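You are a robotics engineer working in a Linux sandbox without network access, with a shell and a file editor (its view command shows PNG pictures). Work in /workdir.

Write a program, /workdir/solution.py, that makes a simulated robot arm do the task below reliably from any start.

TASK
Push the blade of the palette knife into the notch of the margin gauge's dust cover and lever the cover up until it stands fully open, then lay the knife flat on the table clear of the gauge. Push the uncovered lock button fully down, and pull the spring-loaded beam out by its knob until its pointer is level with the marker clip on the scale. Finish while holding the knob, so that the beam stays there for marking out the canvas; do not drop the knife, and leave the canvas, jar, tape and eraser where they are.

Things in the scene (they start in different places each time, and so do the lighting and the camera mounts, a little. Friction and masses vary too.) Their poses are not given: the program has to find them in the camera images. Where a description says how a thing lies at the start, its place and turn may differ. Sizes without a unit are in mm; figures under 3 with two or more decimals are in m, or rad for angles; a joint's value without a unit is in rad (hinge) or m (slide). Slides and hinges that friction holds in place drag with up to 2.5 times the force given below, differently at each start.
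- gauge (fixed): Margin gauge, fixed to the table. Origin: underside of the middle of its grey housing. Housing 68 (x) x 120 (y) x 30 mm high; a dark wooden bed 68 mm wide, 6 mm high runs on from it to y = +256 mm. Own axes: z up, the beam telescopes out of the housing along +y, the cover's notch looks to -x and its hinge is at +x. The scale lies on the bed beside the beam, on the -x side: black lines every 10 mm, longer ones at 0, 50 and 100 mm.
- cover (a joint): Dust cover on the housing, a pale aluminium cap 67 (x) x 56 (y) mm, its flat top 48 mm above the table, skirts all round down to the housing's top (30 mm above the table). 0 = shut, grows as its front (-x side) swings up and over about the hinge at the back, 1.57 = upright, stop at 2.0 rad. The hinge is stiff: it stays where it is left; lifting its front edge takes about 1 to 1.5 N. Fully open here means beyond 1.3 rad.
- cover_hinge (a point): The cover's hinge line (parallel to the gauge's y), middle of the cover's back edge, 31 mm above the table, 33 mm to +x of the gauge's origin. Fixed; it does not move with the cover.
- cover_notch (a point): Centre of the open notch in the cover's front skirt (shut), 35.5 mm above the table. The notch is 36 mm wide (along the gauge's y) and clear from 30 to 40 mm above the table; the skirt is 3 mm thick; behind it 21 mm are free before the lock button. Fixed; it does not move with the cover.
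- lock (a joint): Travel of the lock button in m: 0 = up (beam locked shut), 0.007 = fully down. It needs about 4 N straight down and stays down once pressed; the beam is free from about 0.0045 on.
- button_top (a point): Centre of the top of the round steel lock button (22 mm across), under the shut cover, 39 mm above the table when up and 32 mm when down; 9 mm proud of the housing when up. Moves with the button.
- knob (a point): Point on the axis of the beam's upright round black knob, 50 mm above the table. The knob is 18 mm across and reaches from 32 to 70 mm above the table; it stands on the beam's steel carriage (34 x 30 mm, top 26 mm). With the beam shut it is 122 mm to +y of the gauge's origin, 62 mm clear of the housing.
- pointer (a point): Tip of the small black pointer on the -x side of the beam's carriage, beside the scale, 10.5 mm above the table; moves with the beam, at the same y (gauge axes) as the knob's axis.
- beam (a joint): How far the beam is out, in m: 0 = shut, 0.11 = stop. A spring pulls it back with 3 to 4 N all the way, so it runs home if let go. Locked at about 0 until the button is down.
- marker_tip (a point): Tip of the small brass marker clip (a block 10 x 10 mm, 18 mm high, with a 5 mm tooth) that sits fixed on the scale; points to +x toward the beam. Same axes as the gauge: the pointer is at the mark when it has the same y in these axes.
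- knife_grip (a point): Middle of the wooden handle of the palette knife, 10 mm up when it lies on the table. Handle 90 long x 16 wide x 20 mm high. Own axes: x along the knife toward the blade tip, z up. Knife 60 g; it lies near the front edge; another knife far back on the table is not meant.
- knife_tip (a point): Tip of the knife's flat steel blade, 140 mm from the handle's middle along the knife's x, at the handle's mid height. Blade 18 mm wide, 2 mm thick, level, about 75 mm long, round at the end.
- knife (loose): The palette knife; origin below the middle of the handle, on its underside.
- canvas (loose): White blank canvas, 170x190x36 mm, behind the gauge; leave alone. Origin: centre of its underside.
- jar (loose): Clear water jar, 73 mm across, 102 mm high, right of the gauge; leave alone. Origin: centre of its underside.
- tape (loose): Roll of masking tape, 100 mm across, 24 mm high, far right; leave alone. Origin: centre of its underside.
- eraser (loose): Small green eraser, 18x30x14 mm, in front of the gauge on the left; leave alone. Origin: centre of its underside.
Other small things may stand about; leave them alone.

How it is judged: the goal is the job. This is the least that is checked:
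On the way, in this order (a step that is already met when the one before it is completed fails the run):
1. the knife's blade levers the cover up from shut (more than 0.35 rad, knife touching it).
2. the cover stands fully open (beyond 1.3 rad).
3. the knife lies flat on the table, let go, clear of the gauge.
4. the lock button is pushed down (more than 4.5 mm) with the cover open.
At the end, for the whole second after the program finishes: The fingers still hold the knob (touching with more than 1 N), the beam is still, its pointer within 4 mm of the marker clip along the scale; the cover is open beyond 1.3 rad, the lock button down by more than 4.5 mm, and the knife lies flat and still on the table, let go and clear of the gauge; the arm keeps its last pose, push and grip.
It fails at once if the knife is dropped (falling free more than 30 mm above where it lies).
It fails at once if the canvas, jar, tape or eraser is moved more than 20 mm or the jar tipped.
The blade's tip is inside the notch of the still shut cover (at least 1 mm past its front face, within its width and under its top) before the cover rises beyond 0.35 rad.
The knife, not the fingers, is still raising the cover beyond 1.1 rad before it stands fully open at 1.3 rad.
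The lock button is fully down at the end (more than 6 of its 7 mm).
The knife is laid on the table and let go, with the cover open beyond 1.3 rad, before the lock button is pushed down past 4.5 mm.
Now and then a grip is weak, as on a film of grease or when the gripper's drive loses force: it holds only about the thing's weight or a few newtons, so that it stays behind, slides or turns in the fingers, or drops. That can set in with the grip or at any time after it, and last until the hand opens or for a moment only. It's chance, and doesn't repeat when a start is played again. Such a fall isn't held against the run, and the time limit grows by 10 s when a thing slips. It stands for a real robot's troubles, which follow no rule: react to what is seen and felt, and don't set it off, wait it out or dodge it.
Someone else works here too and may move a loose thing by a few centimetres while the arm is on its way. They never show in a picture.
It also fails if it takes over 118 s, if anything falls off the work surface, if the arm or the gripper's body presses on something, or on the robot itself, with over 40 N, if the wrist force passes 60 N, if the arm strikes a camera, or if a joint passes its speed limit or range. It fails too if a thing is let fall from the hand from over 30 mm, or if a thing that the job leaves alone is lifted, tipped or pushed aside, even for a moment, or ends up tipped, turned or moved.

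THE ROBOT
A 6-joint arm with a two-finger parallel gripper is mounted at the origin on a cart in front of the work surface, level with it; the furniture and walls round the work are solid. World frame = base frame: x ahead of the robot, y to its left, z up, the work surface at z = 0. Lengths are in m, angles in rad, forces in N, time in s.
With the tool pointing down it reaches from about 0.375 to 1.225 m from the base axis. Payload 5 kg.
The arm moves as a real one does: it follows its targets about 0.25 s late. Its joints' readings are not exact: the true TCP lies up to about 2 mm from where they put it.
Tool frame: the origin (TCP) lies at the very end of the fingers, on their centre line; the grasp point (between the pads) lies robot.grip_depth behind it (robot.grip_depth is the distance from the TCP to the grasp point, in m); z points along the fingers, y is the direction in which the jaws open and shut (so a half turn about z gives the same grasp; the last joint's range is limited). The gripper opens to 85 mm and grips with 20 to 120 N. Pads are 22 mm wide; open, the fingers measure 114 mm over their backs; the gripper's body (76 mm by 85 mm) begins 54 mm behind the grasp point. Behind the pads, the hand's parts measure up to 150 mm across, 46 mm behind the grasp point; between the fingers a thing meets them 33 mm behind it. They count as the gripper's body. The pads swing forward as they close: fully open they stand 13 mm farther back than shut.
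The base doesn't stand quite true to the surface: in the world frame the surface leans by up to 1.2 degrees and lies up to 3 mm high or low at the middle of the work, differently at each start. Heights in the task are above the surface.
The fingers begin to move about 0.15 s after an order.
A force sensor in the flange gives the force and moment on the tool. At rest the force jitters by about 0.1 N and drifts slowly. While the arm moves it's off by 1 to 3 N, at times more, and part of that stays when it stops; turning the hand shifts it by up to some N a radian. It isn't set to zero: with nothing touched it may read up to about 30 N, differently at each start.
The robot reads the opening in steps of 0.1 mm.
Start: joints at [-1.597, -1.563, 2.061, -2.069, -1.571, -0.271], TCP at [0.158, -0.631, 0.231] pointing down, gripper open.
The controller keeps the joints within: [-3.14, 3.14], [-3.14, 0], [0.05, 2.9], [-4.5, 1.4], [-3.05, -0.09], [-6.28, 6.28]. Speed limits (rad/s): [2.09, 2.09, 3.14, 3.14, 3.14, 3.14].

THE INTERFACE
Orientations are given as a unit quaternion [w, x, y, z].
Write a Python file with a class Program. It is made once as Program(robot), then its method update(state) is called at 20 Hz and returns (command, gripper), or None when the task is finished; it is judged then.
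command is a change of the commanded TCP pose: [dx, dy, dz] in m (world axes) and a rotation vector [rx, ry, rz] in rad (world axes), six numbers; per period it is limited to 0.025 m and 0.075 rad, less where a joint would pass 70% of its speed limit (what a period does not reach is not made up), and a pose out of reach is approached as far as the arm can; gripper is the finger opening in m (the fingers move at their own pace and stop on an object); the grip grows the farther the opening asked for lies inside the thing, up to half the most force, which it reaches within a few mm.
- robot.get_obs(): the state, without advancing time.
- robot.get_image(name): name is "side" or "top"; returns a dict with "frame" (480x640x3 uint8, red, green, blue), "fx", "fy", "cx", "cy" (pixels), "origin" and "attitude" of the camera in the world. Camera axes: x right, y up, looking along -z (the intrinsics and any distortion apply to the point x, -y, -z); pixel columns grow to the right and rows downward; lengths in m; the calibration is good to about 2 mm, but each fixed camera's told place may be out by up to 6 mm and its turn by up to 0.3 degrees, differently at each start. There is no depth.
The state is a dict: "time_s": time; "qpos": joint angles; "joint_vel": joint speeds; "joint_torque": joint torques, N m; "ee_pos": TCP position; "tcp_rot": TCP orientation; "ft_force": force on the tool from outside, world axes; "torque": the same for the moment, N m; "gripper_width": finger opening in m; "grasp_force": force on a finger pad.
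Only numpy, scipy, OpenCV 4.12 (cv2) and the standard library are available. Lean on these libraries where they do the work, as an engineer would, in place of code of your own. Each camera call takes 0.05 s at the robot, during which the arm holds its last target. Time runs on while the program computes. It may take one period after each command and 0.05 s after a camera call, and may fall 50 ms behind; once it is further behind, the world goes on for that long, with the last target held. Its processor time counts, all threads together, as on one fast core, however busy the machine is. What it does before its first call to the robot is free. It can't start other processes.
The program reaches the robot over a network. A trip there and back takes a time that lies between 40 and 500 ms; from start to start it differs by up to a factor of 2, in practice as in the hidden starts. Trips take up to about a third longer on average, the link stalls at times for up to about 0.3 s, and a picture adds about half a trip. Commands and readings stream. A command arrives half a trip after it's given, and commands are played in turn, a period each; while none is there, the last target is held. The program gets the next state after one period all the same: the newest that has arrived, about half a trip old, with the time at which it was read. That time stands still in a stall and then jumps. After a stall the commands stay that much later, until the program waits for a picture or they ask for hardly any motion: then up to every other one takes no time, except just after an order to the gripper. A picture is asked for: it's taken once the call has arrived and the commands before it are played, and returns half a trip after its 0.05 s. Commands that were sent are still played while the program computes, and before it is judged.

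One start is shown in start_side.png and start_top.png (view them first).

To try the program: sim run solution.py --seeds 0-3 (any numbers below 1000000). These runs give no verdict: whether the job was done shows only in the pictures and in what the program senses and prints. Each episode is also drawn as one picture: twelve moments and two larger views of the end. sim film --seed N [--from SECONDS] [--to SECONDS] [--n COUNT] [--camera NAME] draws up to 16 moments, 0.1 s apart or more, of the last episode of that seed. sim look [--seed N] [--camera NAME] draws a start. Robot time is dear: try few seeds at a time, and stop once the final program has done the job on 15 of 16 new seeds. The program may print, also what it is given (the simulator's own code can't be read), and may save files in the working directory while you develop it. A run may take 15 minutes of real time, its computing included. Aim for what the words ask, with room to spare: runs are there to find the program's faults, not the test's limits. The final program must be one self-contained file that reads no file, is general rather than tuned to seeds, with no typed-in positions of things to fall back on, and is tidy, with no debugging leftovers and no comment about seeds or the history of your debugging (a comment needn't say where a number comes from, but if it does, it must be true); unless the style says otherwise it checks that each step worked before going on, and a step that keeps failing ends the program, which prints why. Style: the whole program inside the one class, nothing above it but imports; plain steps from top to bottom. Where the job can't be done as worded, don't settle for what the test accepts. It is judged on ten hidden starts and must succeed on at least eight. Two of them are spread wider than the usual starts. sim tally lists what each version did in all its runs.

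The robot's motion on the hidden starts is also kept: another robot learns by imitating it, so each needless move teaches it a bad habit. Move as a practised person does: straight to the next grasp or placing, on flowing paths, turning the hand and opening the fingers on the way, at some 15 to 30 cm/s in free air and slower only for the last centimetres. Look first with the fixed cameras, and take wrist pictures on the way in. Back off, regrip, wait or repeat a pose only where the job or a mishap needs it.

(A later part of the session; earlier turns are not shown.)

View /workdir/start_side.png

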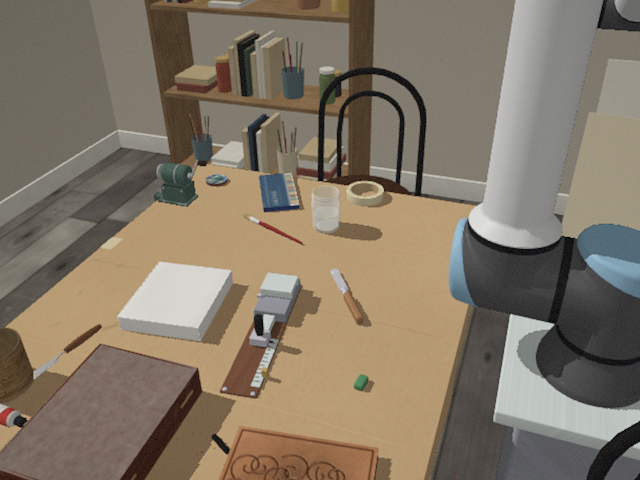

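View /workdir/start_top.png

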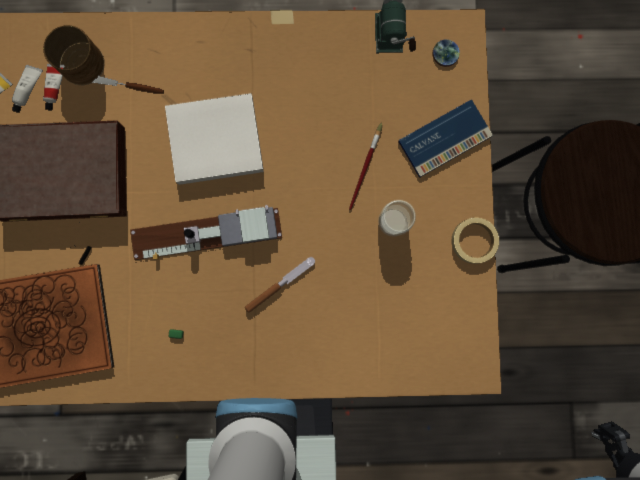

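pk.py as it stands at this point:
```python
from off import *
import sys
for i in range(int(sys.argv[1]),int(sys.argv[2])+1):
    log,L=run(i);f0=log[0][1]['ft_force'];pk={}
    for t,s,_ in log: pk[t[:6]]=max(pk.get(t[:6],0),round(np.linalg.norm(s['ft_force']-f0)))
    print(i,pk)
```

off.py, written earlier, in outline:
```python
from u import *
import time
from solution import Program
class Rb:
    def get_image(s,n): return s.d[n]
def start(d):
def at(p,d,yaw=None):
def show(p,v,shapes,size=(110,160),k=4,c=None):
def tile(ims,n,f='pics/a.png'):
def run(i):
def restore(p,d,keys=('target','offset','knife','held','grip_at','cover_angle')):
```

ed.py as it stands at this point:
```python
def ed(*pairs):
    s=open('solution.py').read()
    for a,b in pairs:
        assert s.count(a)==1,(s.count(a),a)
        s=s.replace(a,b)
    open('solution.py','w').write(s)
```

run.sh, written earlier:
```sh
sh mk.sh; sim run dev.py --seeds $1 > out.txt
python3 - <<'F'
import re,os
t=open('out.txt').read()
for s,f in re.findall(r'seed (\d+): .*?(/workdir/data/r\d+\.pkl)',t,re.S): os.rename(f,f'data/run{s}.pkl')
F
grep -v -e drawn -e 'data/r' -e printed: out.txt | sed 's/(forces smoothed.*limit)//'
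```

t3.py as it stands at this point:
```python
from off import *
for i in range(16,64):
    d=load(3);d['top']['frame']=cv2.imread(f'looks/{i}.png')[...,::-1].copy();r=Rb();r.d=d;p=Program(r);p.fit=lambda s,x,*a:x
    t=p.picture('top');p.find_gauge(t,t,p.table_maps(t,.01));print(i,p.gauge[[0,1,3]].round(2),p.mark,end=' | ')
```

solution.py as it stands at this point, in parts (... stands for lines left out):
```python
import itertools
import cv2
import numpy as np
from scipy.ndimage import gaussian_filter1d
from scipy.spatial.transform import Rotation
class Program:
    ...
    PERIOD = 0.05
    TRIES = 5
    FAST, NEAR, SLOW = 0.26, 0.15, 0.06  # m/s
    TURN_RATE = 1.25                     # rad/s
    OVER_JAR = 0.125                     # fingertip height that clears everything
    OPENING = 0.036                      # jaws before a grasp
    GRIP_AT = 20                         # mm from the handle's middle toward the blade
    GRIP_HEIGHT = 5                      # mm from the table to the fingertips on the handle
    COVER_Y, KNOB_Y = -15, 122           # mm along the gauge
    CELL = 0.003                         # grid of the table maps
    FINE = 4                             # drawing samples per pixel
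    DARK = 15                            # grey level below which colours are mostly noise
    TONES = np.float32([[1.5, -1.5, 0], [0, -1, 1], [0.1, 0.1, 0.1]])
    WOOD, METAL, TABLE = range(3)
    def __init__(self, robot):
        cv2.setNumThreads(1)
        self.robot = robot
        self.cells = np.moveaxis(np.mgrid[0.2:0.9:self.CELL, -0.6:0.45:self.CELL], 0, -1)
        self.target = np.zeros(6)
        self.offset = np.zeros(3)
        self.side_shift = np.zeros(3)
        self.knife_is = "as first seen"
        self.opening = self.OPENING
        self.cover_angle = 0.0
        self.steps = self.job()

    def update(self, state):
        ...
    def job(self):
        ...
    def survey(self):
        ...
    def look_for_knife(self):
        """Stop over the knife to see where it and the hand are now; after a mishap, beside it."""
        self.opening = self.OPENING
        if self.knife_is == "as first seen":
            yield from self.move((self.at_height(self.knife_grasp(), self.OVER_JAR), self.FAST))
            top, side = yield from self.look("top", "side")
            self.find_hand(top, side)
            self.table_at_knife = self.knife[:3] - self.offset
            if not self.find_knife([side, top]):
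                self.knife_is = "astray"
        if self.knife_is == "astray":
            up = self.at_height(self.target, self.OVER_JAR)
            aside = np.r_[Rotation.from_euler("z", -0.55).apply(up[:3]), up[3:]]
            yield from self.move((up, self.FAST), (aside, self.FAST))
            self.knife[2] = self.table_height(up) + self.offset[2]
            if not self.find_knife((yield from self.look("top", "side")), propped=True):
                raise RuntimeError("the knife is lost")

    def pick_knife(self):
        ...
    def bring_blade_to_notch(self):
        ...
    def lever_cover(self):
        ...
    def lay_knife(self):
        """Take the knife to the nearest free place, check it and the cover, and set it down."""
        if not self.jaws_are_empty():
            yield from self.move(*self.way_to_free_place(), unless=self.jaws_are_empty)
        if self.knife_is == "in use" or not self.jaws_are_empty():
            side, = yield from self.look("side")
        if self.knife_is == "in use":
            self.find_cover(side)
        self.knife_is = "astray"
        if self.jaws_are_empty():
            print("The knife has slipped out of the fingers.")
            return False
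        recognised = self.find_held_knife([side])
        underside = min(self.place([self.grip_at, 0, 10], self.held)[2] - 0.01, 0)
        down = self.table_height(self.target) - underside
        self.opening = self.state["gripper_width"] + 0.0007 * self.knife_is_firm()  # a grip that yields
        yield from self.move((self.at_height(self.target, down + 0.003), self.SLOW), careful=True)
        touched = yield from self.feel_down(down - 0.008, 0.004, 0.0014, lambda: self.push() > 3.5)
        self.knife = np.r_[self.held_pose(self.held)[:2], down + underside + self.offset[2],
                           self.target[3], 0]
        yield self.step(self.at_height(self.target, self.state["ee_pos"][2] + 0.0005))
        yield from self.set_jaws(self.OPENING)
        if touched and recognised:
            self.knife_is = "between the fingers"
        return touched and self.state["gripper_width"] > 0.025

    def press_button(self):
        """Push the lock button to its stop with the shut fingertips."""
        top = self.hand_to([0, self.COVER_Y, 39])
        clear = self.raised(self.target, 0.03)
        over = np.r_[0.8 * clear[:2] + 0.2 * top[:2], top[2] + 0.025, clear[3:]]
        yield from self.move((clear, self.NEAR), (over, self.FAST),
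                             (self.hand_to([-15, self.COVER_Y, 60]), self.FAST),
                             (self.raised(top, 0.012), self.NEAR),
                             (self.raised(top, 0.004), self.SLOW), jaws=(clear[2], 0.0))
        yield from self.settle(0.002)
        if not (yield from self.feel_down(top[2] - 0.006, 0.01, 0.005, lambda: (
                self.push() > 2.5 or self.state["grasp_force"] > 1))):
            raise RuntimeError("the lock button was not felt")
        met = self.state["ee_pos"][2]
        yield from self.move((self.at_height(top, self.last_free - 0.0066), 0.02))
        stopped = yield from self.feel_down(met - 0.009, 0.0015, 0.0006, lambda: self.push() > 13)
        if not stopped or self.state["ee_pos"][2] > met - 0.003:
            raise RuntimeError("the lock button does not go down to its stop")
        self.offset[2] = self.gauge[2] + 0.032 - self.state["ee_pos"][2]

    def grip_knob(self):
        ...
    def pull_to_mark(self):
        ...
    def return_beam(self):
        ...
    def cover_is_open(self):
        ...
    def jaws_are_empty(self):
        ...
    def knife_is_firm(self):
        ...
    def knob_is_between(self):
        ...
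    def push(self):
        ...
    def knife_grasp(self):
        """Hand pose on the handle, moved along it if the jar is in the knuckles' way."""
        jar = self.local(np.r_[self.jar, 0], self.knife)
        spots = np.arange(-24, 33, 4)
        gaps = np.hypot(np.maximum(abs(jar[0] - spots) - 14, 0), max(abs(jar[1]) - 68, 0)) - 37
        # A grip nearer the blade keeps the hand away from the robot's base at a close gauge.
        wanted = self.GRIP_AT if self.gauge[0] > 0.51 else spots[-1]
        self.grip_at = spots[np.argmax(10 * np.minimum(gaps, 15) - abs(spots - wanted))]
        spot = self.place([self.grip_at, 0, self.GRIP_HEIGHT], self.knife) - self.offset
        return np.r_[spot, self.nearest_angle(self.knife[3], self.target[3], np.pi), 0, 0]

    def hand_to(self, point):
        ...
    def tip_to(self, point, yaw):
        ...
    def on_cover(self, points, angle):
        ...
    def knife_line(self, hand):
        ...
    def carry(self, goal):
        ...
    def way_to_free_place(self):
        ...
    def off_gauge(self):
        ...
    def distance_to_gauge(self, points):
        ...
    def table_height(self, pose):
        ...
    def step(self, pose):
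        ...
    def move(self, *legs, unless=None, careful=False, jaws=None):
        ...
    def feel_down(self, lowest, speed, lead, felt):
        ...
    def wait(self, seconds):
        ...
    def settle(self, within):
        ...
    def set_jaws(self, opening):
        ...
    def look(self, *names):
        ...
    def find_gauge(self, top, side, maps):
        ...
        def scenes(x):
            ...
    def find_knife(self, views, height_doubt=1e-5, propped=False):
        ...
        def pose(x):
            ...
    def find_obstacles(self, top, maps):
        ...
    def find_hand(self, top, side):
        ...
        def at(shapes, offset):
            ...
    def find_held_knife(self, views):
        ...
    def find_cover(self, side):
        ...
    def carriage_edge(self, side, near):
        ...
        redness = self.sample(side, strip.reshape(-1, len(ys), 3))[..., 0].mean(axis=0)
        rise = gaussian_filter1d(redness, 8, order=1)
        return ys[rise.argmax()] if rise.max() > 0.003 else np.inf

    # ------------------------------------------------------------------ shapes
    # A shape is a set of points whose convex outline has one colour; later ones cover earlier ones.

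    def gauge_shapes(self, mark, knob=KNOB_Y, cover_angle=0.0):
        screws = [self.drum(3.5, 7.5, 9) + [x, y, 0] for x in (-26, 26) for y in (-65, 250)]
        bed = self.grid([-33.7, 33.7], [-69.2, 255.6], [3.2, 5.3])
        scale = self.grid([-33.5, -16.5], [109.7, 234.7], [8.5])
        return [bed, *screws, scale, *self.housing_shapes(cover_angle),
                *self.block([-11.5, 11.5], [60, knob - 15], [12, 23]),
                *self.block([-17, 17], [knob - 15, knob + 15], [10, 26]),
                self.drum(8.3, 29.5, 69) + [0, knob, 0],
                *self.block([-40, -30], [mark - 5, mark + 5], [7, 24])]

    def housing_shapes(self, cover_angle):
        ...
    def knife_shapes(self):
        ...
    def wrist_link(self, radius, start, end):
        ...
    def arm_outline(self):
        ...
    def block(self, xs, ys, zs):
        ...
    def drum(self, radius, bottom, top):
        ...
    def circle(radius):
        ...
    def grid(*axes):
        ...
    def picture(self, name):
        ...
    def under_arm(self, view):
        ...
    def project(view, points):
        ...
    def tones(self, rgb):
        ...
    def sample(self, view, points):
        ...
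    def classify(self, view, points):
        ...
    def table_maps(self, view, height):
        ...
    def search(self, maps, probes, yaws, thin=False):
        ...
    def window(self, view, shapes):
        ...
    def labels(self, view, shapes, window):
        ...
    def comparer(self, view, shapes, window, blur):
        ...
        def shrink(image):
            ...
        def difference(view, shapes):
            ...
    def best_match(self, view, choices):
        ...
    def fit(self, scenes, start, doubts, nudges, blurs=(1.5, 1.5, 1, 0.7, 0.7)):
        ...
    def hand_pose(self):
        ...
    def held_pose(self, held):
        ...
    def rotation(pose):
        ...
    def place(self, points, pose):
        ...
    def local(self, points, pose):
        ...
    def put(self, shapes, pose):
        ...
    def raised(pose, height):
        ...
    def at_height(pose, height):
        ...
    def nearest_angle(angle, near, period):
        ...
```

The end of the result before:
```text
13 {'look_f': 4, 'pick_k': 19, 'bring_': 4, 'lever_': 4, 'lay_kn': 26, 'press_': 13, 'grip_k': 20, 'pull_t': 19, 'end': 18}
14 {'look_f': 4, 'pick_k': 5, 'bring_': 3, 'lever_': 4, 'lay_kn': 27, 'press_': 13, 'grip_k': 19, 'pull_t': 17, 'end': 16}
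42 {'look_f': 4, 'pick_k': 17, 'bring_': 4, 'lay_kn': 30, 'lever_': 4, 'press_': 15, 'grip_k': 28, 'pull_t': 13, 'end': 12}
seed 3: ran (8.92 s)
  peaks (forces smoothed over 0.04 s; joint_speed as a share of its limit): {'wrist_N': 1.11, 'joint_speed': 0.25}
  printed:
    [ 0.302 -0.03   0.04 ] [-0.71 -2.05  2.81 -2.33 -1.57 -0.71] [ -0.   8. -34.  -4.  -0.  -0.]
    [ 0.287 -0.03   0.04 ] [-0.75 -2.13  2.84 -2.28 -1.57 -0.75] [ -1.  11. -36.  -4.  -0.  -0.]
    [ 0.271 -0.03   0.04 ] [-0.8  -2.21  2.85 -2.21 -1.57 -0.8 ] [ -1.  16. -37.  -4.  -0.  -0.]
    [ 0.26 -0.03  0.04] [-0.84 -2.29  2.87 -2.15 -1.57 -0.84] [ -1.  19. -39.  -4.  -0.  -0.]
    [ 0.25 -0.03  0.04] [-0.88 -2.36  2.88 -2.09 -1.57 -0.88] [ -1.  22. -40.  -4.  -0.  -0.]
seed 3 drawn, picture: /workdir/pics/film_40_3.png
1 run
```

```bash
cd /workdir; sed -i 's/self.gauge\[0\] > 0.51/self.gauge[0] > 0.49/' solution.py; sh run.sh 100-107 | grep -v -e look_for -e pull_to -e ' end '; python3 pk.py 100 107
```

```text
seed 100: ran (30.92 s, 0.84 s of it while the program computed)
  peaks : {'wrist_N': 31.6, 'joint_speed': 0.4}
    3.9 pick_knife z 125.8 w 36.1 gf 0 g [517.1, -58.9, -9.3, -274.4, 7.4, -10.8] k [532.3, -300.4, -6.6, -2837.8, 0.0]
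    7.2 bring_blade_to_notch z 8.8 w 14.2 gf 60 off [0.5, -8.2, -9.4] k [532.3, -300.4, -6.6, -2837.8, 0.0]
    11.1 lever_cover z 32.8 w 14.2 gf 60 off [-2.1, -8.0, -9.5] held [-19.2, 0.0, -6.3, 0.0, -13.1]
    15.2 lay_knife z 78.1 w 14.2 gf 60
    19.6 press_button z 10.8 w 32.0 gf 0 cover 1.76 held [-16.9, 0.0, -7.4, -0.0, -0.3]
    24.5 grip_knob z 31.5 w 0.0 gf 7 off [-2.1, -8.0, -8.8]
      err 0.5
    Done: the pointer is seen 0.5 mm from the marker.
seed 101: ran (37.84 s, 0.82 s of it while the program computed)
  peaks : {'wrist_N': 29.52, 'joint_speed': 0.4}
    4.8 pick_knife z 125.5 w 36.1 gf 0 g [593.7, 11.0, 0.3, 55.0, -10.1, -12.1] k [523.4, -216.9, 3.9, 881.0, -0.0]
    8.7 bring_blade_to_notch z 8.4 w 14.0 gf 60 off [0.3, 2.2, 1.5] k [523.4, -216.9, 3.9, 881.0, -0.0]
    11.6 lever_cover z 32.0 w 14.0 gf 60 off [0.8, 0.6, 1.4] held [-18.8, 0.0, -7.0, 0.0, -7.7]
    15.9 lay_knife z 77.3 w 14.0 gf 60
    23.7 press_button z 4.2 w 32.0 gf 0 cover 1.76 held [-19.3, -0.0, -7.1, 0.0, -8.5]
    30.6 grip_knob z 29.1 w 0.0 gf 7 off [0.8, 0.6, 3.3]
      err -1.8
    Done: the pointer is seen 1.8 mm from the marker.
seed 102: ran (32.46 s, 0.85 s of it while the program computed)
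  peaks : {'wrist_N': 30.4, 'joint_speed': 0.29}; upsets: ['knife was moved 26 mm at 3.2 s']
    4.3 pick_knife z 125.4 w 36.1 gf 0 g [543.7, 19.9, 7.5, -121.5, 5.5, 8.2] k [508.2, -193.7, 5.0, -916.7, 0.0]
    7.6 bring_blade_to_notch z 6.5 w 14.2 gf 60 off [7.8, 5.3, 4.6] k [508.2, -193.7, 5.0, -916.7, 0.0]
    11.0 lever_cover z 35.8 w 14.2 gf 60 off [8.4, 3.5, 5.1] held [-21.9, 0.0, -5.5, 0.0, 12.5]
    15.2 lay_knife z 83.0 w 14.2 gf 60
    20.8 press_button z 9.1 w 33.3 gf 0 cover 1.76 held [-21.9, 0.0, -5.5, 0.0, 12.5]
    26.0 grip_knob z 31.1 w 0.0 gf 7 off [8.4, 3.5, 8.4]
      err 0.0
    Done: the pointer is seen 0.0 mm from the marker.
seed 103: ran (32.31 s, 0.8 s of it while the program computed)
  peaks : {'wrist_N': 31.75, 'joint_speed': 0.41}; upsets: ['knife was moved 18 mm at 3.3 s']
    4.3 pick_knife z 125.6 w 36.1 gf 0 g [514.5, 15.9, -0.4, 215.9, 0.5, -1.6] k [553.6, -187.9, -1.4, -1151.8, 0.0]
    7.7 bring_blade_to_notch z 5.6 w 14.2 gf 60 off [3.4, 10.8, -1.0] k [553.6, -187.9, -1.4, -1151.8, 0.0]
    11.2 lever_cover z 33.7 w 14.2 gf 60 off [1.9, 11.3, 1.1] held [-17.3, 0.0, -5.4, 0.0, 0.7]
    15.1 lay_knife z 77.2 w 14.2 gf 60
    21.2 press_button z 3.8 w 35.5 gf 0 cover 1.76 held [-16.8, 0.0, -5.4, 0.0, 7.3]
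    26.2 grip_knob z 28.8 w 0.0 gf 7 off [1.9, 11.3, 2.8]
      err 0.0
    Done: the pointer is seen 0.0 mm from the marker.
seed 104: ran (33.64 s, 0.82 s of it while the program computed)
  peaks : {'wrist_N': 25.07, 'joint_speed': 0.39}
    4.6 pick_knife z 125.4 w 36.1 gf 0 g [590.6, -91.6, -0.6, -224.8, 9.7, 2.3] k [477.3, -124.2, 2.0, -2514.2, -0.0]
    8.2 bring_blade_to_notch z 8.8 w 14.2 gf 59 off [-5.0, 2.2, -0.8] k [477.3, -124.2, 2.0, -2514.2, -0.0]
    11.2 lever_cover z 32.6 w 14.2 gf 59 off [-5.6, 1.4, -0.9] held [-19.9, 0.0, -5.7, 0.0, -7.4]
    15.3 lay_knife z 77.7 w 14.2 gf 59
    20.5 press_button z 10.7 w 35.2 gf 0 cover 1.76 held [-20.9, -0.0, -5.6, -0.0, -9.1]
    26.7 grip_knob z 30.9 w 0.0 gf 7 off [-5.6, 1.4, 0.5]
      err -0.2
    Done: the pointer is seen 0.2 mm from the marker.
seed 105: ran (31.97 s, 0.78 s of it while the program computed)
  peaks : {'wrist_N': 24.93, 'joint_speed': 0.43}; upsets: ['knife was moved 29 mm at 3.2 s']
    4.0 pick_knife z 125.7 w 36.1 gf 0 g [648.4, -32.0, 8.6, 0.7, 8.5, 1.3] k [533.3, -227.2, 11.4, 2403.4, 0.0]
    7.2 bring_blade_to_notch z 15.2 w 13.9 gf 60 off [6.9, 11.7, 2.3] k [533.3, -227.2, 11.4, 2403.4, 0.0]
    11.4 lever_cover z 39.9 w 13.9 gf 59 off [7.9, 10.1, 3.9] held [-16.4, 0.0, -7.9, 0.0, -12.5]
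    15.4 lay_knife z 84.1 w 13.9 gf 59
    20.1 press_button z 16.0 w 33.0 gf 0 cover 1.76 held [-15.8, -0.0, -7.5, 0.0, -11.1]
    25.7 grip_knob z 33.6 w 0.0 gf 7 off [7.9, 10.1, 7.0]
      err -1.2
    Done: the pointer is seen 1.2 mm from the marker.
seed 106: ran (30.51 s, 0.78 s of it while the program computed)
  peaks : {'wrist_N': 20.85, 'joint_speed': 0.36}
    3.8 pick_knife z 125.6 w 36.1 gf 0 g [626.1, -138.7, 0.1, -28.1, -3.3, -0.5] k [421.3, -241.9, -3.1, -2108.7, -0.0]
    6.9 bring_blade_to_notch z 3.7 w 14.3 gf 59 off [-2.2, -1.3, -0.8] k [421.3, -241.9, -3.1, -2108.7, -0.0]
    9.8 lever_cover z 33.0 w 14.3 gf 59 off [-2.3, -1.7, -1.5] held [-18.4, 0.0, -4.2, 0.0, 21.0]
    13.7 lay_knife z 82.0 w 14.3 gf 59
    18.7 press_button z 5.5 w 35.6 gf 0 cover 1.76 held [-18.8, 0.0, -4.2, 0.0, 20.0]
    24.3 grip_knob z 31.7 w 0.0 gf 6 off [-2.3, -1.7, 0.4]
      err -1.5
    Done: the pointer is seen 1.5 mm from the marker.
seed 107: ran (30.47 s, 0.77 s of it while the program computed)
  peaks : {'wrist_N': 29.87, 'joint_speed': 0.28}
    4.1 pick_knife z 125.7 w 36.1 gf 0 g [526.6, -39.8, -6.8, 140.7, 8.9, -16.4] k [496.4, -254.3, -4.2, -182.7, 0.0]
    7.2 bring_blade_to_notch z 7.9 w 14.3 gf 59 off [1.8, -2.3, -6.1] k [496.4, -254.3, -4.2, -182.7, 0.0]
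    10.6 lever_cover z 32.0 w 14.3 gf 59 off [0.9, -4.4, -7.8] held [-20.6, 0.0, -4.2, 0.0, 6.4]
    14.4 lay_knife z 79.3 w 14.3 gf 59
    19.6 press_button z 7.8 w 32.1 gf 0 cover 1.76 held [-19.3, 0.0, -4.7, 0.0, 6.4]
    24.3 grip_knob z 31.1 w 0.0 gf 7 off [0.9, -4.4, -5.9]
      err 0.0
    Done: the pointer is seen 0.0 mm from the marker.
8 run
100 {'look_f': 4, 'pick_k': 5, 'bring_': 4, 'lever_': 4, 'lay_kn': 7, 'press_': 13, 'grip_k': 32, 'pull_t': 11, 'end': 10}
101 {'look_f': 3, 'pick_k': 4, 'bring_': 6, 'lever_': 5, 'lay_kn': 30, 'press_': 13, 'grip_k': 20, 'pull_t': 21, 'end': 21}
102 {'look_f': 3, 'pick_k': 21, 'bring_': 3, 'lever_': 4, 'lay_kn': 31, 'press_': 14, 'grip_k': 31, 'pull_t': 17, 'end': 17}
103 {'look_f': 3, 'pick_k': 3, 'bring_': 4, 'lever_': 5, 'lay_kn': 33, 'press_': 13, 'grip_k': 31, 'pull_t': 17, 'end': 16}
104 {'look_f': 4, 'pick_k': 4, 'bring_': 3, 'lever_': 5, 'lay_kn': 22, 'press_': 16, 'grip_k': 25, 'pull_t': 13, 'end': 12}
105 {'look_f': 3, 'pick_k': 21, 'bring_': 6, 'lever_': 6, 'lay_kn': 17, 'press_': 14, 'grip_k': 25, 'pull_t': 21, 'end': 21}
106 {'look_f': 4, 'pick_k': 4, 'bring_': 3, 'lever_': 5, 'lay_kn': 17, 'press_': 13, 'grip_k': 23, 'pull_t': 11, 'end': 9}
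107 {'look_f': 5, 'pick_k': 22, 'bring_': 5, 'lever_': 5, 'lay_kn': 32, 'press_': 13, 'grip_k': 30, 'pull_t': 8, 'end': 7}
```

```bash
cd /workdir; cat > bt.py <<'E'
from off import *
import sys
for i in sys.argv[1:]:
    log,_=run(i);S=[s for t,s,_ in log if t in('press_button','grip_knob') and s['gripper_width']<.002]
    z=np.array([s['ee_pos'][2] for s in S])*1e3;g=np.array([s['grasp_force'] for s in S]);j=np.argmax(g>.5)
    print(i,'travel %.1f plateau %.1f'%(z[j]-z.min(),2*np.median(g[j:j+8])),end=' | ')
E
python3 bt.py $(seq 0 11) $(seq 100 107); sim film --seed 105 --from 12.5 --to 27 --n 12 --camera side
python3 - <<'E'
import cv2,glob,numpy as np
ims=[cv2.imread(glob.glob(f'pics/film_*_{s}.png')[0]) for s in range(100,108)]
ims=[cv2.imread(sorted(glob.glob(f'pics/film_*_{s}.png'))[0])[775:1075,60:480] for s in range(100,108)]
cv2.imwrite('pics/b.png',np.vstack([np.hstack(ims[:4]),np.hstack(ims[4:])]))
E
cp "$(ls -t pics/*105* | head -1)" pics/a.png
```

View /workdir/pics/a.png

View /workdir/pics/b.png

```text
0 travel 7.2 plateau 6.6 | 1 travel 7.2 plateau 7.1 | 2 travel 7.1 plateau 7.0 | 3 travel 7.0 plateau 5.6 | 4 travel 7.2 plateau 3.3 | 5 travel 7.1 plateau 6.0 | 6 travel 7.1 plateau 7.5 | 7 travel 7.2 plateau 5.4 | 8 travel 7.0 plateau 7.7 | 9 travel 7.1 plateau 4.8 | 10 travel 7.3 plateau 6.3 | 11 travel 6.9 plateau 4.4 | 100 travel 7.3 plateau 3.3 | 101 travel 7.2 plateau 4.6 | 102 travel 7.1 plateau 8.0 | 103 travel 7.0 plateau 7.1 | 104 travel 7.2 plateau 8.3 | 105 travel 7.1 plateau 6.5 | 106 travel 7.2 plateau 4.2 | 107 travel 7.3 plateau 6.3 | picture: /workdir/pics/part_0_105.png
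```

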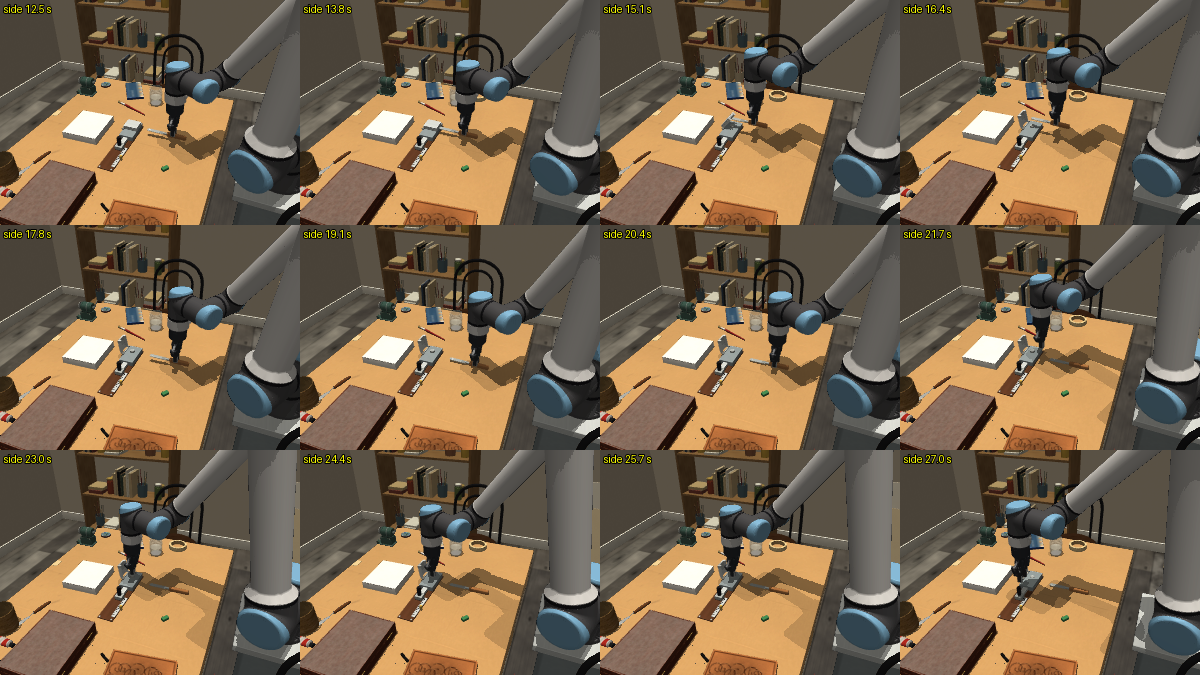

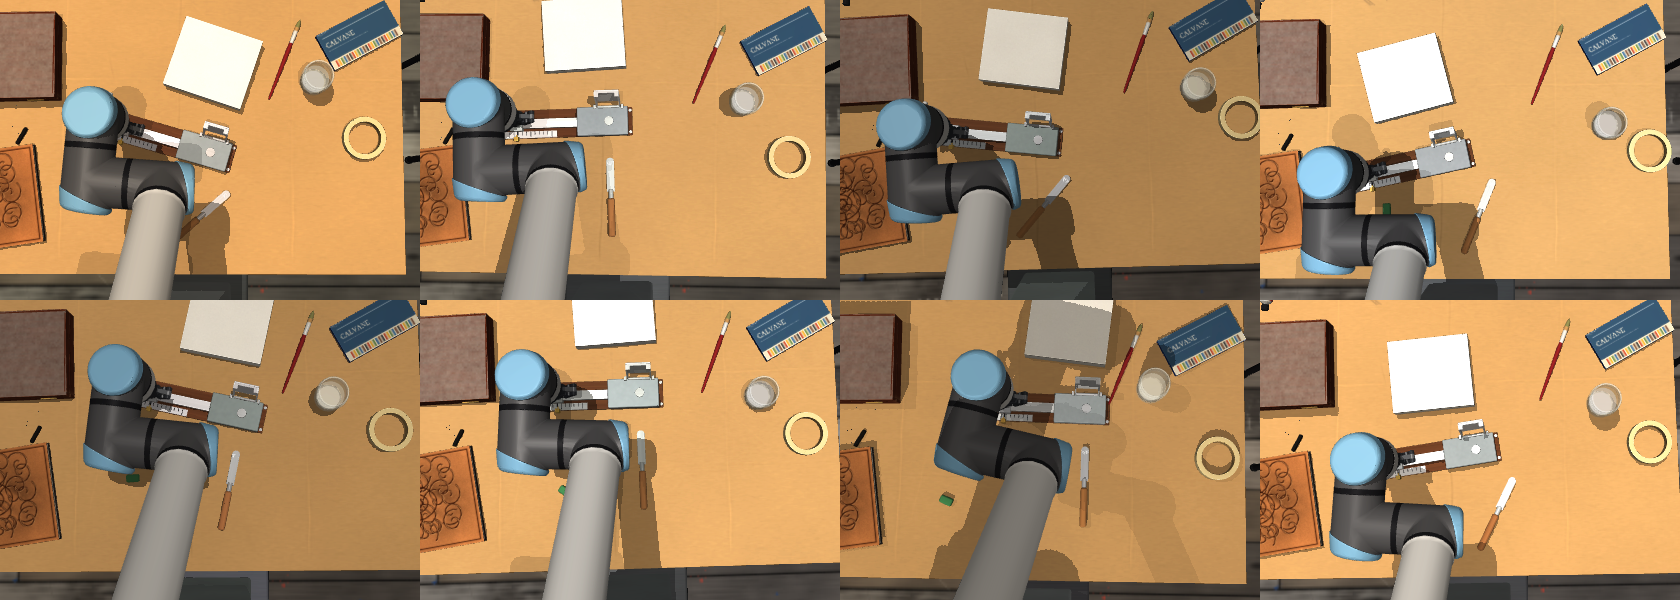

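```bash
cd /workdir; python3 - <<'E'
from ed import ed
s=open('solution.py').read()
cut=lambda a,b:s[s.index(a):s.index(b)]
ed((cut("        if not (yield from self.feel_down(top[2] - 0.006","        self.offset[2] = self.gauge"),'''        idle = self.state["grasp_force"]
        if not (yield from self.feel_down(top[2] - 0.008, 0.01, 0.005, lambda: (
                self.push() > 5 or self.state["grasp_force"] > idle + 0.6))):
            raise RuntimeError("the lock button was not felt")
        stop = self.last_free - 0.007
        yield from self.move((self.at_height(top, stop + 0.0003), 0.02))
        stopped = yield from self.feel_down(stop - 0.005, 0.0015, 0.0006, lambda: (
            self.push() > (13 if self.state["ee_pos"][2] < stop + 0.001 else 22)))
        if not stopped or self.state["ee_pos"][2] > stop + 0.002:
            raise RuntimeError("the lock button does not go down to its stop")
'''),
("""        self.opening = self.state["gripper_width"] + 0.0007 * self.knife_is_firm()  # a grip that yields
""","""        if self.knife_is_firm():
            self.opening = self.state["gripper_width"] + 0.0009  # a grip that yields to the table
"""),
("""            aside = np.r_[Rotation.from_euler("z", -0.55).apply(up[:3]), up[3:]]
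""","""            aside = np.r_[Rotation.from_euler("z", -0.55).apply(self.state["ee_pos"])[:2], up[2:]]
"""),
("def gauge_shapes(self, mark, knob=KNOB_Y, cover_angle=0.0):\n","def gauge_shapes(self, mark):\n        knob = self.KNOB_Y\n"),
("*self.housing_shapes(cover_angle),","*self.housing_shapes(0),"),
('        self.knife_is = "as first seen"\n','        self.knife_is = "as first seen"  # later "held", "in use", "between the fingers", "astray"\n'),
("        return touched and self.state[\"gripper_width\"] > 0.025","        return touched and self.state[\"gripper_width\"] > 0.025"),
)
E
sed -n 1,275p solution.py; awk 'length>104' solution.py
cat > t3.py <<'E'
from off import *
o=[]
for i in range(16,64):
    d=load(3);d['top']['frame']=cv2.imread(f'looks/{i}.png')[...,::-1].copy();r=Rb();r.d=d;p=Program(r);p.fit=lambda s,x,*a:x;p.state=d['st'];p.knife=np.zeros(5)
    p.find_knife([p.picture('top')]);o.append((round(float(np.arctan2(p.knife[1],p.knife[0])),2),i,p.knife[[0,1,3]].round(2).tolist()))
print(sorted(o)[:6])
E
python3 t3.py
```

```text
import itertools

import cv2
import numpy as np
from scipy.ndimage import gaussian_filter1d
from scipy.spatial.transform import Rotation


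class Program:
    """Lever the gauge's cover open with the knife, unlock the beam and pull it to the mark.

    The arm is stiff and its readings come late, so heights are measured by sight and touch
    only confirms them. Things are located by fitting simple solids to both pictures. Their
    poses (x, y, z, yaw[, pitch[, roll]]) are kept as the cameras see them; `self.offset`,
    found by looking at the hand, is how far that lies from the robot's own coordinates.
    Poses are in m and rad; points in a thing's own axes are in mm.
    """

    PERIOD = 0.05
    TRIES = 5
    FAST, NEAR, SLOW = 0.26, 0.15, 0.06  # m/s
    TURN_RATE = 1.25                     # rad/s
    OVER_JAR = 0.125                     # fingertip height that clears everything
    OPENING = 0.036                      # jaws before a grasp
    GRIP_AT = 20                         # mm from the handle's middle toward the blade
    GRIP_HEIGHT = 5                      # mm from the table to the fingertips on the handle
    COVER_Y, KNOB_Y = -15, 122           # mm along the gauge
    CELL = 0.003                         # grid of the table maps
    FINE = 4                             # drawing samples per pixel
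    DARK = 15                            # grey level below which colours are mostly noise
    TONES = np.float32([[1.5, -1.5, 0], [0, -1, 1], [0.1, 0.1, 0.1]])
    WOOD, METAL, TABLE = range(3)

    def __init__(self, robot):
        cv2.setNumThreads(1)
        self.robot = robot
        self.cells = np.moveaxis(np.mgrid[0.2:0.9:self.CELL, -0.6:0.45:self.CELL], 0, -1)
        self.target = np.zeros(6)
        self.offset = np.zeros(3)
        self.side_shift = np.zeros(3)
        self.knife_is = "as first seen"  # later "held", "in use", "between the fingers", "astray"
        self.opening = self.OPENING
        self.cover_angle = 0.0
        self.steps = self.job()

    def update(self, state):
        self.state = state
        try:
            return next(self.steps), self.opening
        except StopIteration:
            return None
        except RuntimeError as reason:
            print(f"Stopped: {reason}.")
            return None

    # ------------------------------------------------------------------ the steps

    def job(self):
        self.survey()
        for _ in range(self.TRIES):
            yield from self.look_for_knife()
            if not (yield from self.pick_knife()):
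                continue
            if not self.cover_is_open() and (yield from self.bring_blade_to_notch()):
                yield from self.lever_cover()
            if (yield from self.lay_knife()) and self.cover_is_open():
                break
        else:
            raise RuntimeError("the knife could not be laid down" if self.cover_is_open()
                               else "the cover could not be levered open with the knife")
        yield from self.press_button()
        for _ in range(self.TRIES):
            if (yield from self.grip_knob()) and (yield from self.pull_to_mark()):
                return
            yield from self.return_beam()
        raise RuntimeError("the beam could not be held at the mark")

    def survey(self):
        """Find the gauge, its marker, the knife, the jar and the free table."""
        self.target = self.hand_pose()
        top, side = self.picture("top"), self.picture("side")
        self.empty_scene = {view["name"]: view["rgb"] for view in (top, side)}
        maps = self.table_maps(top, 0.01)
        self.find_gauge(top, side, maps)
        side["origin"] = side["origin"] + self.side_shift
        self.shut_edge = self.carriage_edge(side, self.KNOB_Y)
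        if np.isinf(self.shut_edge):
            raise RuntimeError("the beam's carriage is not to be seen")
        self.knife = np.r_[0, 0, self.gauge[2], 0, 0]
        if not self.find_knife([top, side], height_doubt=0.005):
            raise RuntimeError("the knife is not to be seen")
        self.find_obstacles(top, maps)

    def look_for_knife(self):
        """Stop over the knife to see where it and the hand are now; after a mishap, beside it."""
        self.opening = self.OPENING
        if self.knife_is == "as first seen":
            yield from self.move((self.at_height(self.knife_grasp(), self.OVER_JAR), self.FAST))
            top, side = yield from self.look("top", "side")
            self.find_hand(top, side)
            self.table_at_knife = self.knife[:3] - self.offset
            if not self.find_knife([side, top]):
                self.knife_is = "astray"
        if self.knife_is == "astray":
            up = self.at_height(self.target, self.OVER_JAR)
            aside = np.r_[Rotation.from_euler("z", -0.55).apply(self.state["ee_pos"])[:2], up[2:]]
            yield from self.move((up, self.FAST), (aside, self.FAST))
            self.knife[2] = self.table_height(up) + self.offset[2]
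            if not self.find_knife((yield from self.look("top", "side")), propped=True):
                raise RuntimeError("the knife is lost")

    def pick_knife(self):
        """Grip the handle from above."""
        grasp = self.knife_grasp()
        legs = [(grasp, self.SLOW)]
        if self.knife_is != "between the fingers":
            height = self.OVER_JAR if self.knife_is == "astray" else 0.08
            legs[:0] = [(self.at_height(grasp, height), self.FAST),
                        (self.raised(grasp, 0.015), self.NEAR)]
        self.knife_is = "astray"
        if not (yield from self.move(*legs, careful=True)):
            print("The hand met something on its way to the knife.")
            return False
        yield from self.settle(0.005)
        yield self.step(self.raised(grasp, 0.001))  # makes up for the pads swinging forward
        for _ in range(2):
            yield from self.set_jaws(0.008)
            if self.knife_is_firm() or self.jaws_are_empty():
                break
            print("The grip on the knife is weak; gripping again.")
            yield from self.set_jaws(self.OPENING)
        if not self.knife_is_firm():
            print("The knife is not in the fingers.")
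            yield from self.set_jaws(self.OPENING)
            return False
        # The hand is symmetric: from here on its yaw is counted toward the blade.
        self.target[3] = self.nearest_angle(self.target[3], self.knife[3], np.pi)
        self.held = np.array([-self.grip_at / 1000, 0, -self.GRIP_HEIGHT / 1000, 0, 0])
        self.knife_is = "held"
        return True

    def bring_blade_to_notch(self):
        """Carry the knife to just before the notch and measure how it sits in the hand."""
        yaw = self.nearest_angle(self.gauge[3], self.target[3], 2 * np.pi)
        height = self.on_cover([-52, 0, 4], self.cover_angle)[2]
        goal = self.tip_to([-78, self.COVER_Y, height], yaw)
        if not (yield from self.move(*self.carry(goal), unless=lambda: not self.knife_is_firm())):
            print("The grip on the knife has weakened.")
            return False
        views = yield from self.look("top", "side")
        self.find_hand(*views)
        if not (self.knife_is_firm() and self.find_held_knife(views) and abs(self.held[4]) < 0.08):
            print("The knife has slipped on the way.")
            return False
        # The jaws centre the blade, so a sideways shift is an error along the side camera's view.
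        sight = self.local(views[1]["origin"], self.target)
        error = sight * self.held[1] / sight[1]
        self.offset += self.rotation(self.target).apply(error)
        self.held[:3] -= error
        return True

    def lever_cover(self):
        """Push the blade into the notch, swing its tip about the hinge and draw it back."""
        inside = self.on_cover([-52, 0, 4], self.cover_angle)
        arc = [self.on_cover([-52, 0, 13], a) for a in np.linspace(self.cover_angle, 1.8, 16)]
        tips = [([-60, self.COVER_Y, inside[2]], self.SLOW), (inside - [3, 0, 0], self.SLOW),
                (inside, 0.015), *[(tip, 0.07) for tip in arc]]
        self.knife_is = "in use"
        yield from self.move(*[(self.tip_to(tip, self.target[3]), speed) for tip, speed in tips],
                             unless=lambda: not self.knife_is_firm(), careful=True)

    def lay_knife(self):
        """Take the knife to the nearest free place, check it and the cover, and set it down."""
        if not self.jaws_are_empty():
            yield from self.move(*self.way_to_free_place(), unless=self.jaws_are_empty)
        if self.knife_is == "in use" or not self.jaws_are_empty():
            side, = yield from self.look("side")
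        if self.knife_is == "in use":
            self.find_cover(side)
        self.knife_is = "astray"
        if self.jaws_are_empty():
            print("The knife has slipped out of the fingers.")
            return False
        recognised = self.find_held_knife([side])
        underside = min(self.place([self.grip_at, 0, 10], self.held)[2] - 0.01, 0)
        down = self.table_height(self.target) - underside
        if self.knife_is_firm():
            self.opening = self.state["gripper_width"] + 0.0009  # a grip that yields to the table
        yield from self.move((self.at_height(self.target, down + 0.003), self.SLOW), careful=True)
        touched = yield from self.feel_down(down - 0.008, 0.004, 0.0014, lambda: self.push() > 3.5)
        self.knife = np.r_[self.held_pose(self.held)[:2], down + underside + self.offset[2],
                           self.target[3], 0]
        yield self.step(self.at_height(self.target, self.state["ee_pos"][2] + 0.0005))
        yield from self.set_jaws(self.OPENING)
        if touched and recognised:
            self.knife_is = "between the fingers"
        return touched and self.state["gripper_width"] > 0.025

    def press_button(self):
        """Push the lock button to its stop with the shut fingertips."""
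        top = self.hand_to([0, self.COVER_Y, 39])
        clear = self.raised(self.target, 0.03)
        over = np.r_[0.8 * clear[:2] + 0.2 * top[:2], top[2] + 0.025, clear[3:]]
        yield from self.move((clear, self.NEAR), (over, self.FAST),
                             (self.hand_to([-15, self.COVER_Y, 60]), self.FAST),
                             (self.raised(top, 0.012), self.NEAR),
                             (self.raised(top, 0.004), self.SLOW), jaws=(clear[2], 0.0))
        yield from self.settle(0.002)
        idle = self.state["grasp_force"]
        if not (yield from self.feel_down(top[2] - 0.008, 0.01, 0.005, lambda: (
                self.push() > 5 or self.state["grasp_force"] > idle + 0.6))):
            raise RuntimeError("the lock button was not felt")
        stop = self.last_free - 0.007
        yield from self.move((self.at_height(top, stop + 0.0003), 0.02))
        stopped = yield from self.feel_down(stop - 0.005, 0.0015, 0.0006, lambda: (
            self.push() > (13 if self.state["ee_pos"][2] < stop + 0.001 else 22)))
        if not stopped or self.state["ee_pos"][2] > stop + 0.002:
            raise RuntimeError("the lock button does not go down to its stop")
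        self.offset[2] = self.gauge[2] + 0.032 - self.state["ee_pos"][2]

    def grip_knob(self):
        """Take the knob lightly, with one finger behind it so that it cannot slide out."""
        grasp = self.hand_to([0, self.KNOB_Y + 1.5, 48])
        if np.linalg.norm((grasp - self.target)[:3]) > 0.02:
            yield from self.move((self.hand_to([0, self.COVER_Y, 55]), self.NEAR),
                                 (self.hand_to([0, 40, 88]), self.FAST),
                                 (self.raised(grasp, 0.042), self.FAST),
                                 (grasp, 0.1), jaws=(self.target[2] + 0.015, self.OPENING))
        yield from self.settle(0.006)
        yield from self.set_jaws(0.0175)
        return self.knob_is_between()

    def pull_to_mark(self):
        """Pull the beam out and correct it until the pointer is seen at the marker."""
        rise = 1 + self.gauge[5] * (self.mark - self.KNOB_Y)  # so as not to bear down on the beam
        goal = self.hand_to([0, self.mark, 48 + rise])
        for _ in range(self.TRIES):
            yield from self.move((goal, 0.08), unless=lambda: not self.knob_is_between())
            yield from self.settle(0.004)
            self.opening = 0.0165
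            yield from self.wait(0.2)
            travel = self.carriage_edge(self.picture("side"), self.mark) - self.shut_edge
            error = self.mark - self.KNOB_Y - travel
            yield from self.wait(0.1)
            if not self.knob_is_between() or self.state["grasp_force"] < 8 or abs(error) > 10:
                break
            if abs(error) < 1.8:
                print(f"Done: the pointer is seen {abs(error):.1f} mm from the marker.")
                return True
            goal[:3] = self.place([0, error, 0], np.r_[goal[:3], self.gauge[3]])
        return False

    def return_beam(self):
        """Lead the beam home and let go, ready for a new grip."""
        print("The knob is not held properly; gripping again.")
        if self.jaws_are_empty():
            self.opening = self.OPENING
            yield from self.move((self.raised(self.target, 0.045), self.NEAR),
                                 (self.hand_to([0, self.KNOB_Y + 1.5, 93]), self.NEAR))
        else:
            self.opening = 0.02
        yield from self.move((self.hand_to([0, self.KNOB_Y + 1.5, 48]), 0.1))
        yield from self.set_jaws(self.OPENING)

    # ------------------------------------------------------------------ checks

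    def cover_is_open(self):
        return self.cover_angle > 1.45

    def jaws_are_empty(self):
        return self.state["gripper_width"] < self.opening + 0.002 and self.state["grasp_force"] < 0.1

    def knife_is_firm(self):
        return 0.012 < self.state["gripper_width"] < 0.0175 and self.state["grasp_force"] > 25

                     [0.001, 0.001, 0.001, 0.005, 0.02, 0.01, 0.001, 0.001], (4, 3, 2, 1.5, 1, 0.7, 0.7))
            palette = np.uint8(np.maximum(200 * lifted / lifted.max(axis=2, keepdims=True) - self.DARK, 0))
[(-0.76, 31, [0.38, -0.36, 0.7]), (-0.75, 61, [0.37, -0.34, 1.4]), (-0.73, 43, [0.34, -0.31, 1.07]), (-0.69, 40, [0.34, -0.28, -0.41]), (-0.65, 52, [0.35, -0.26, 0.38]), (-0.62, 30, [0.35, -0.25, -0.02])]
```

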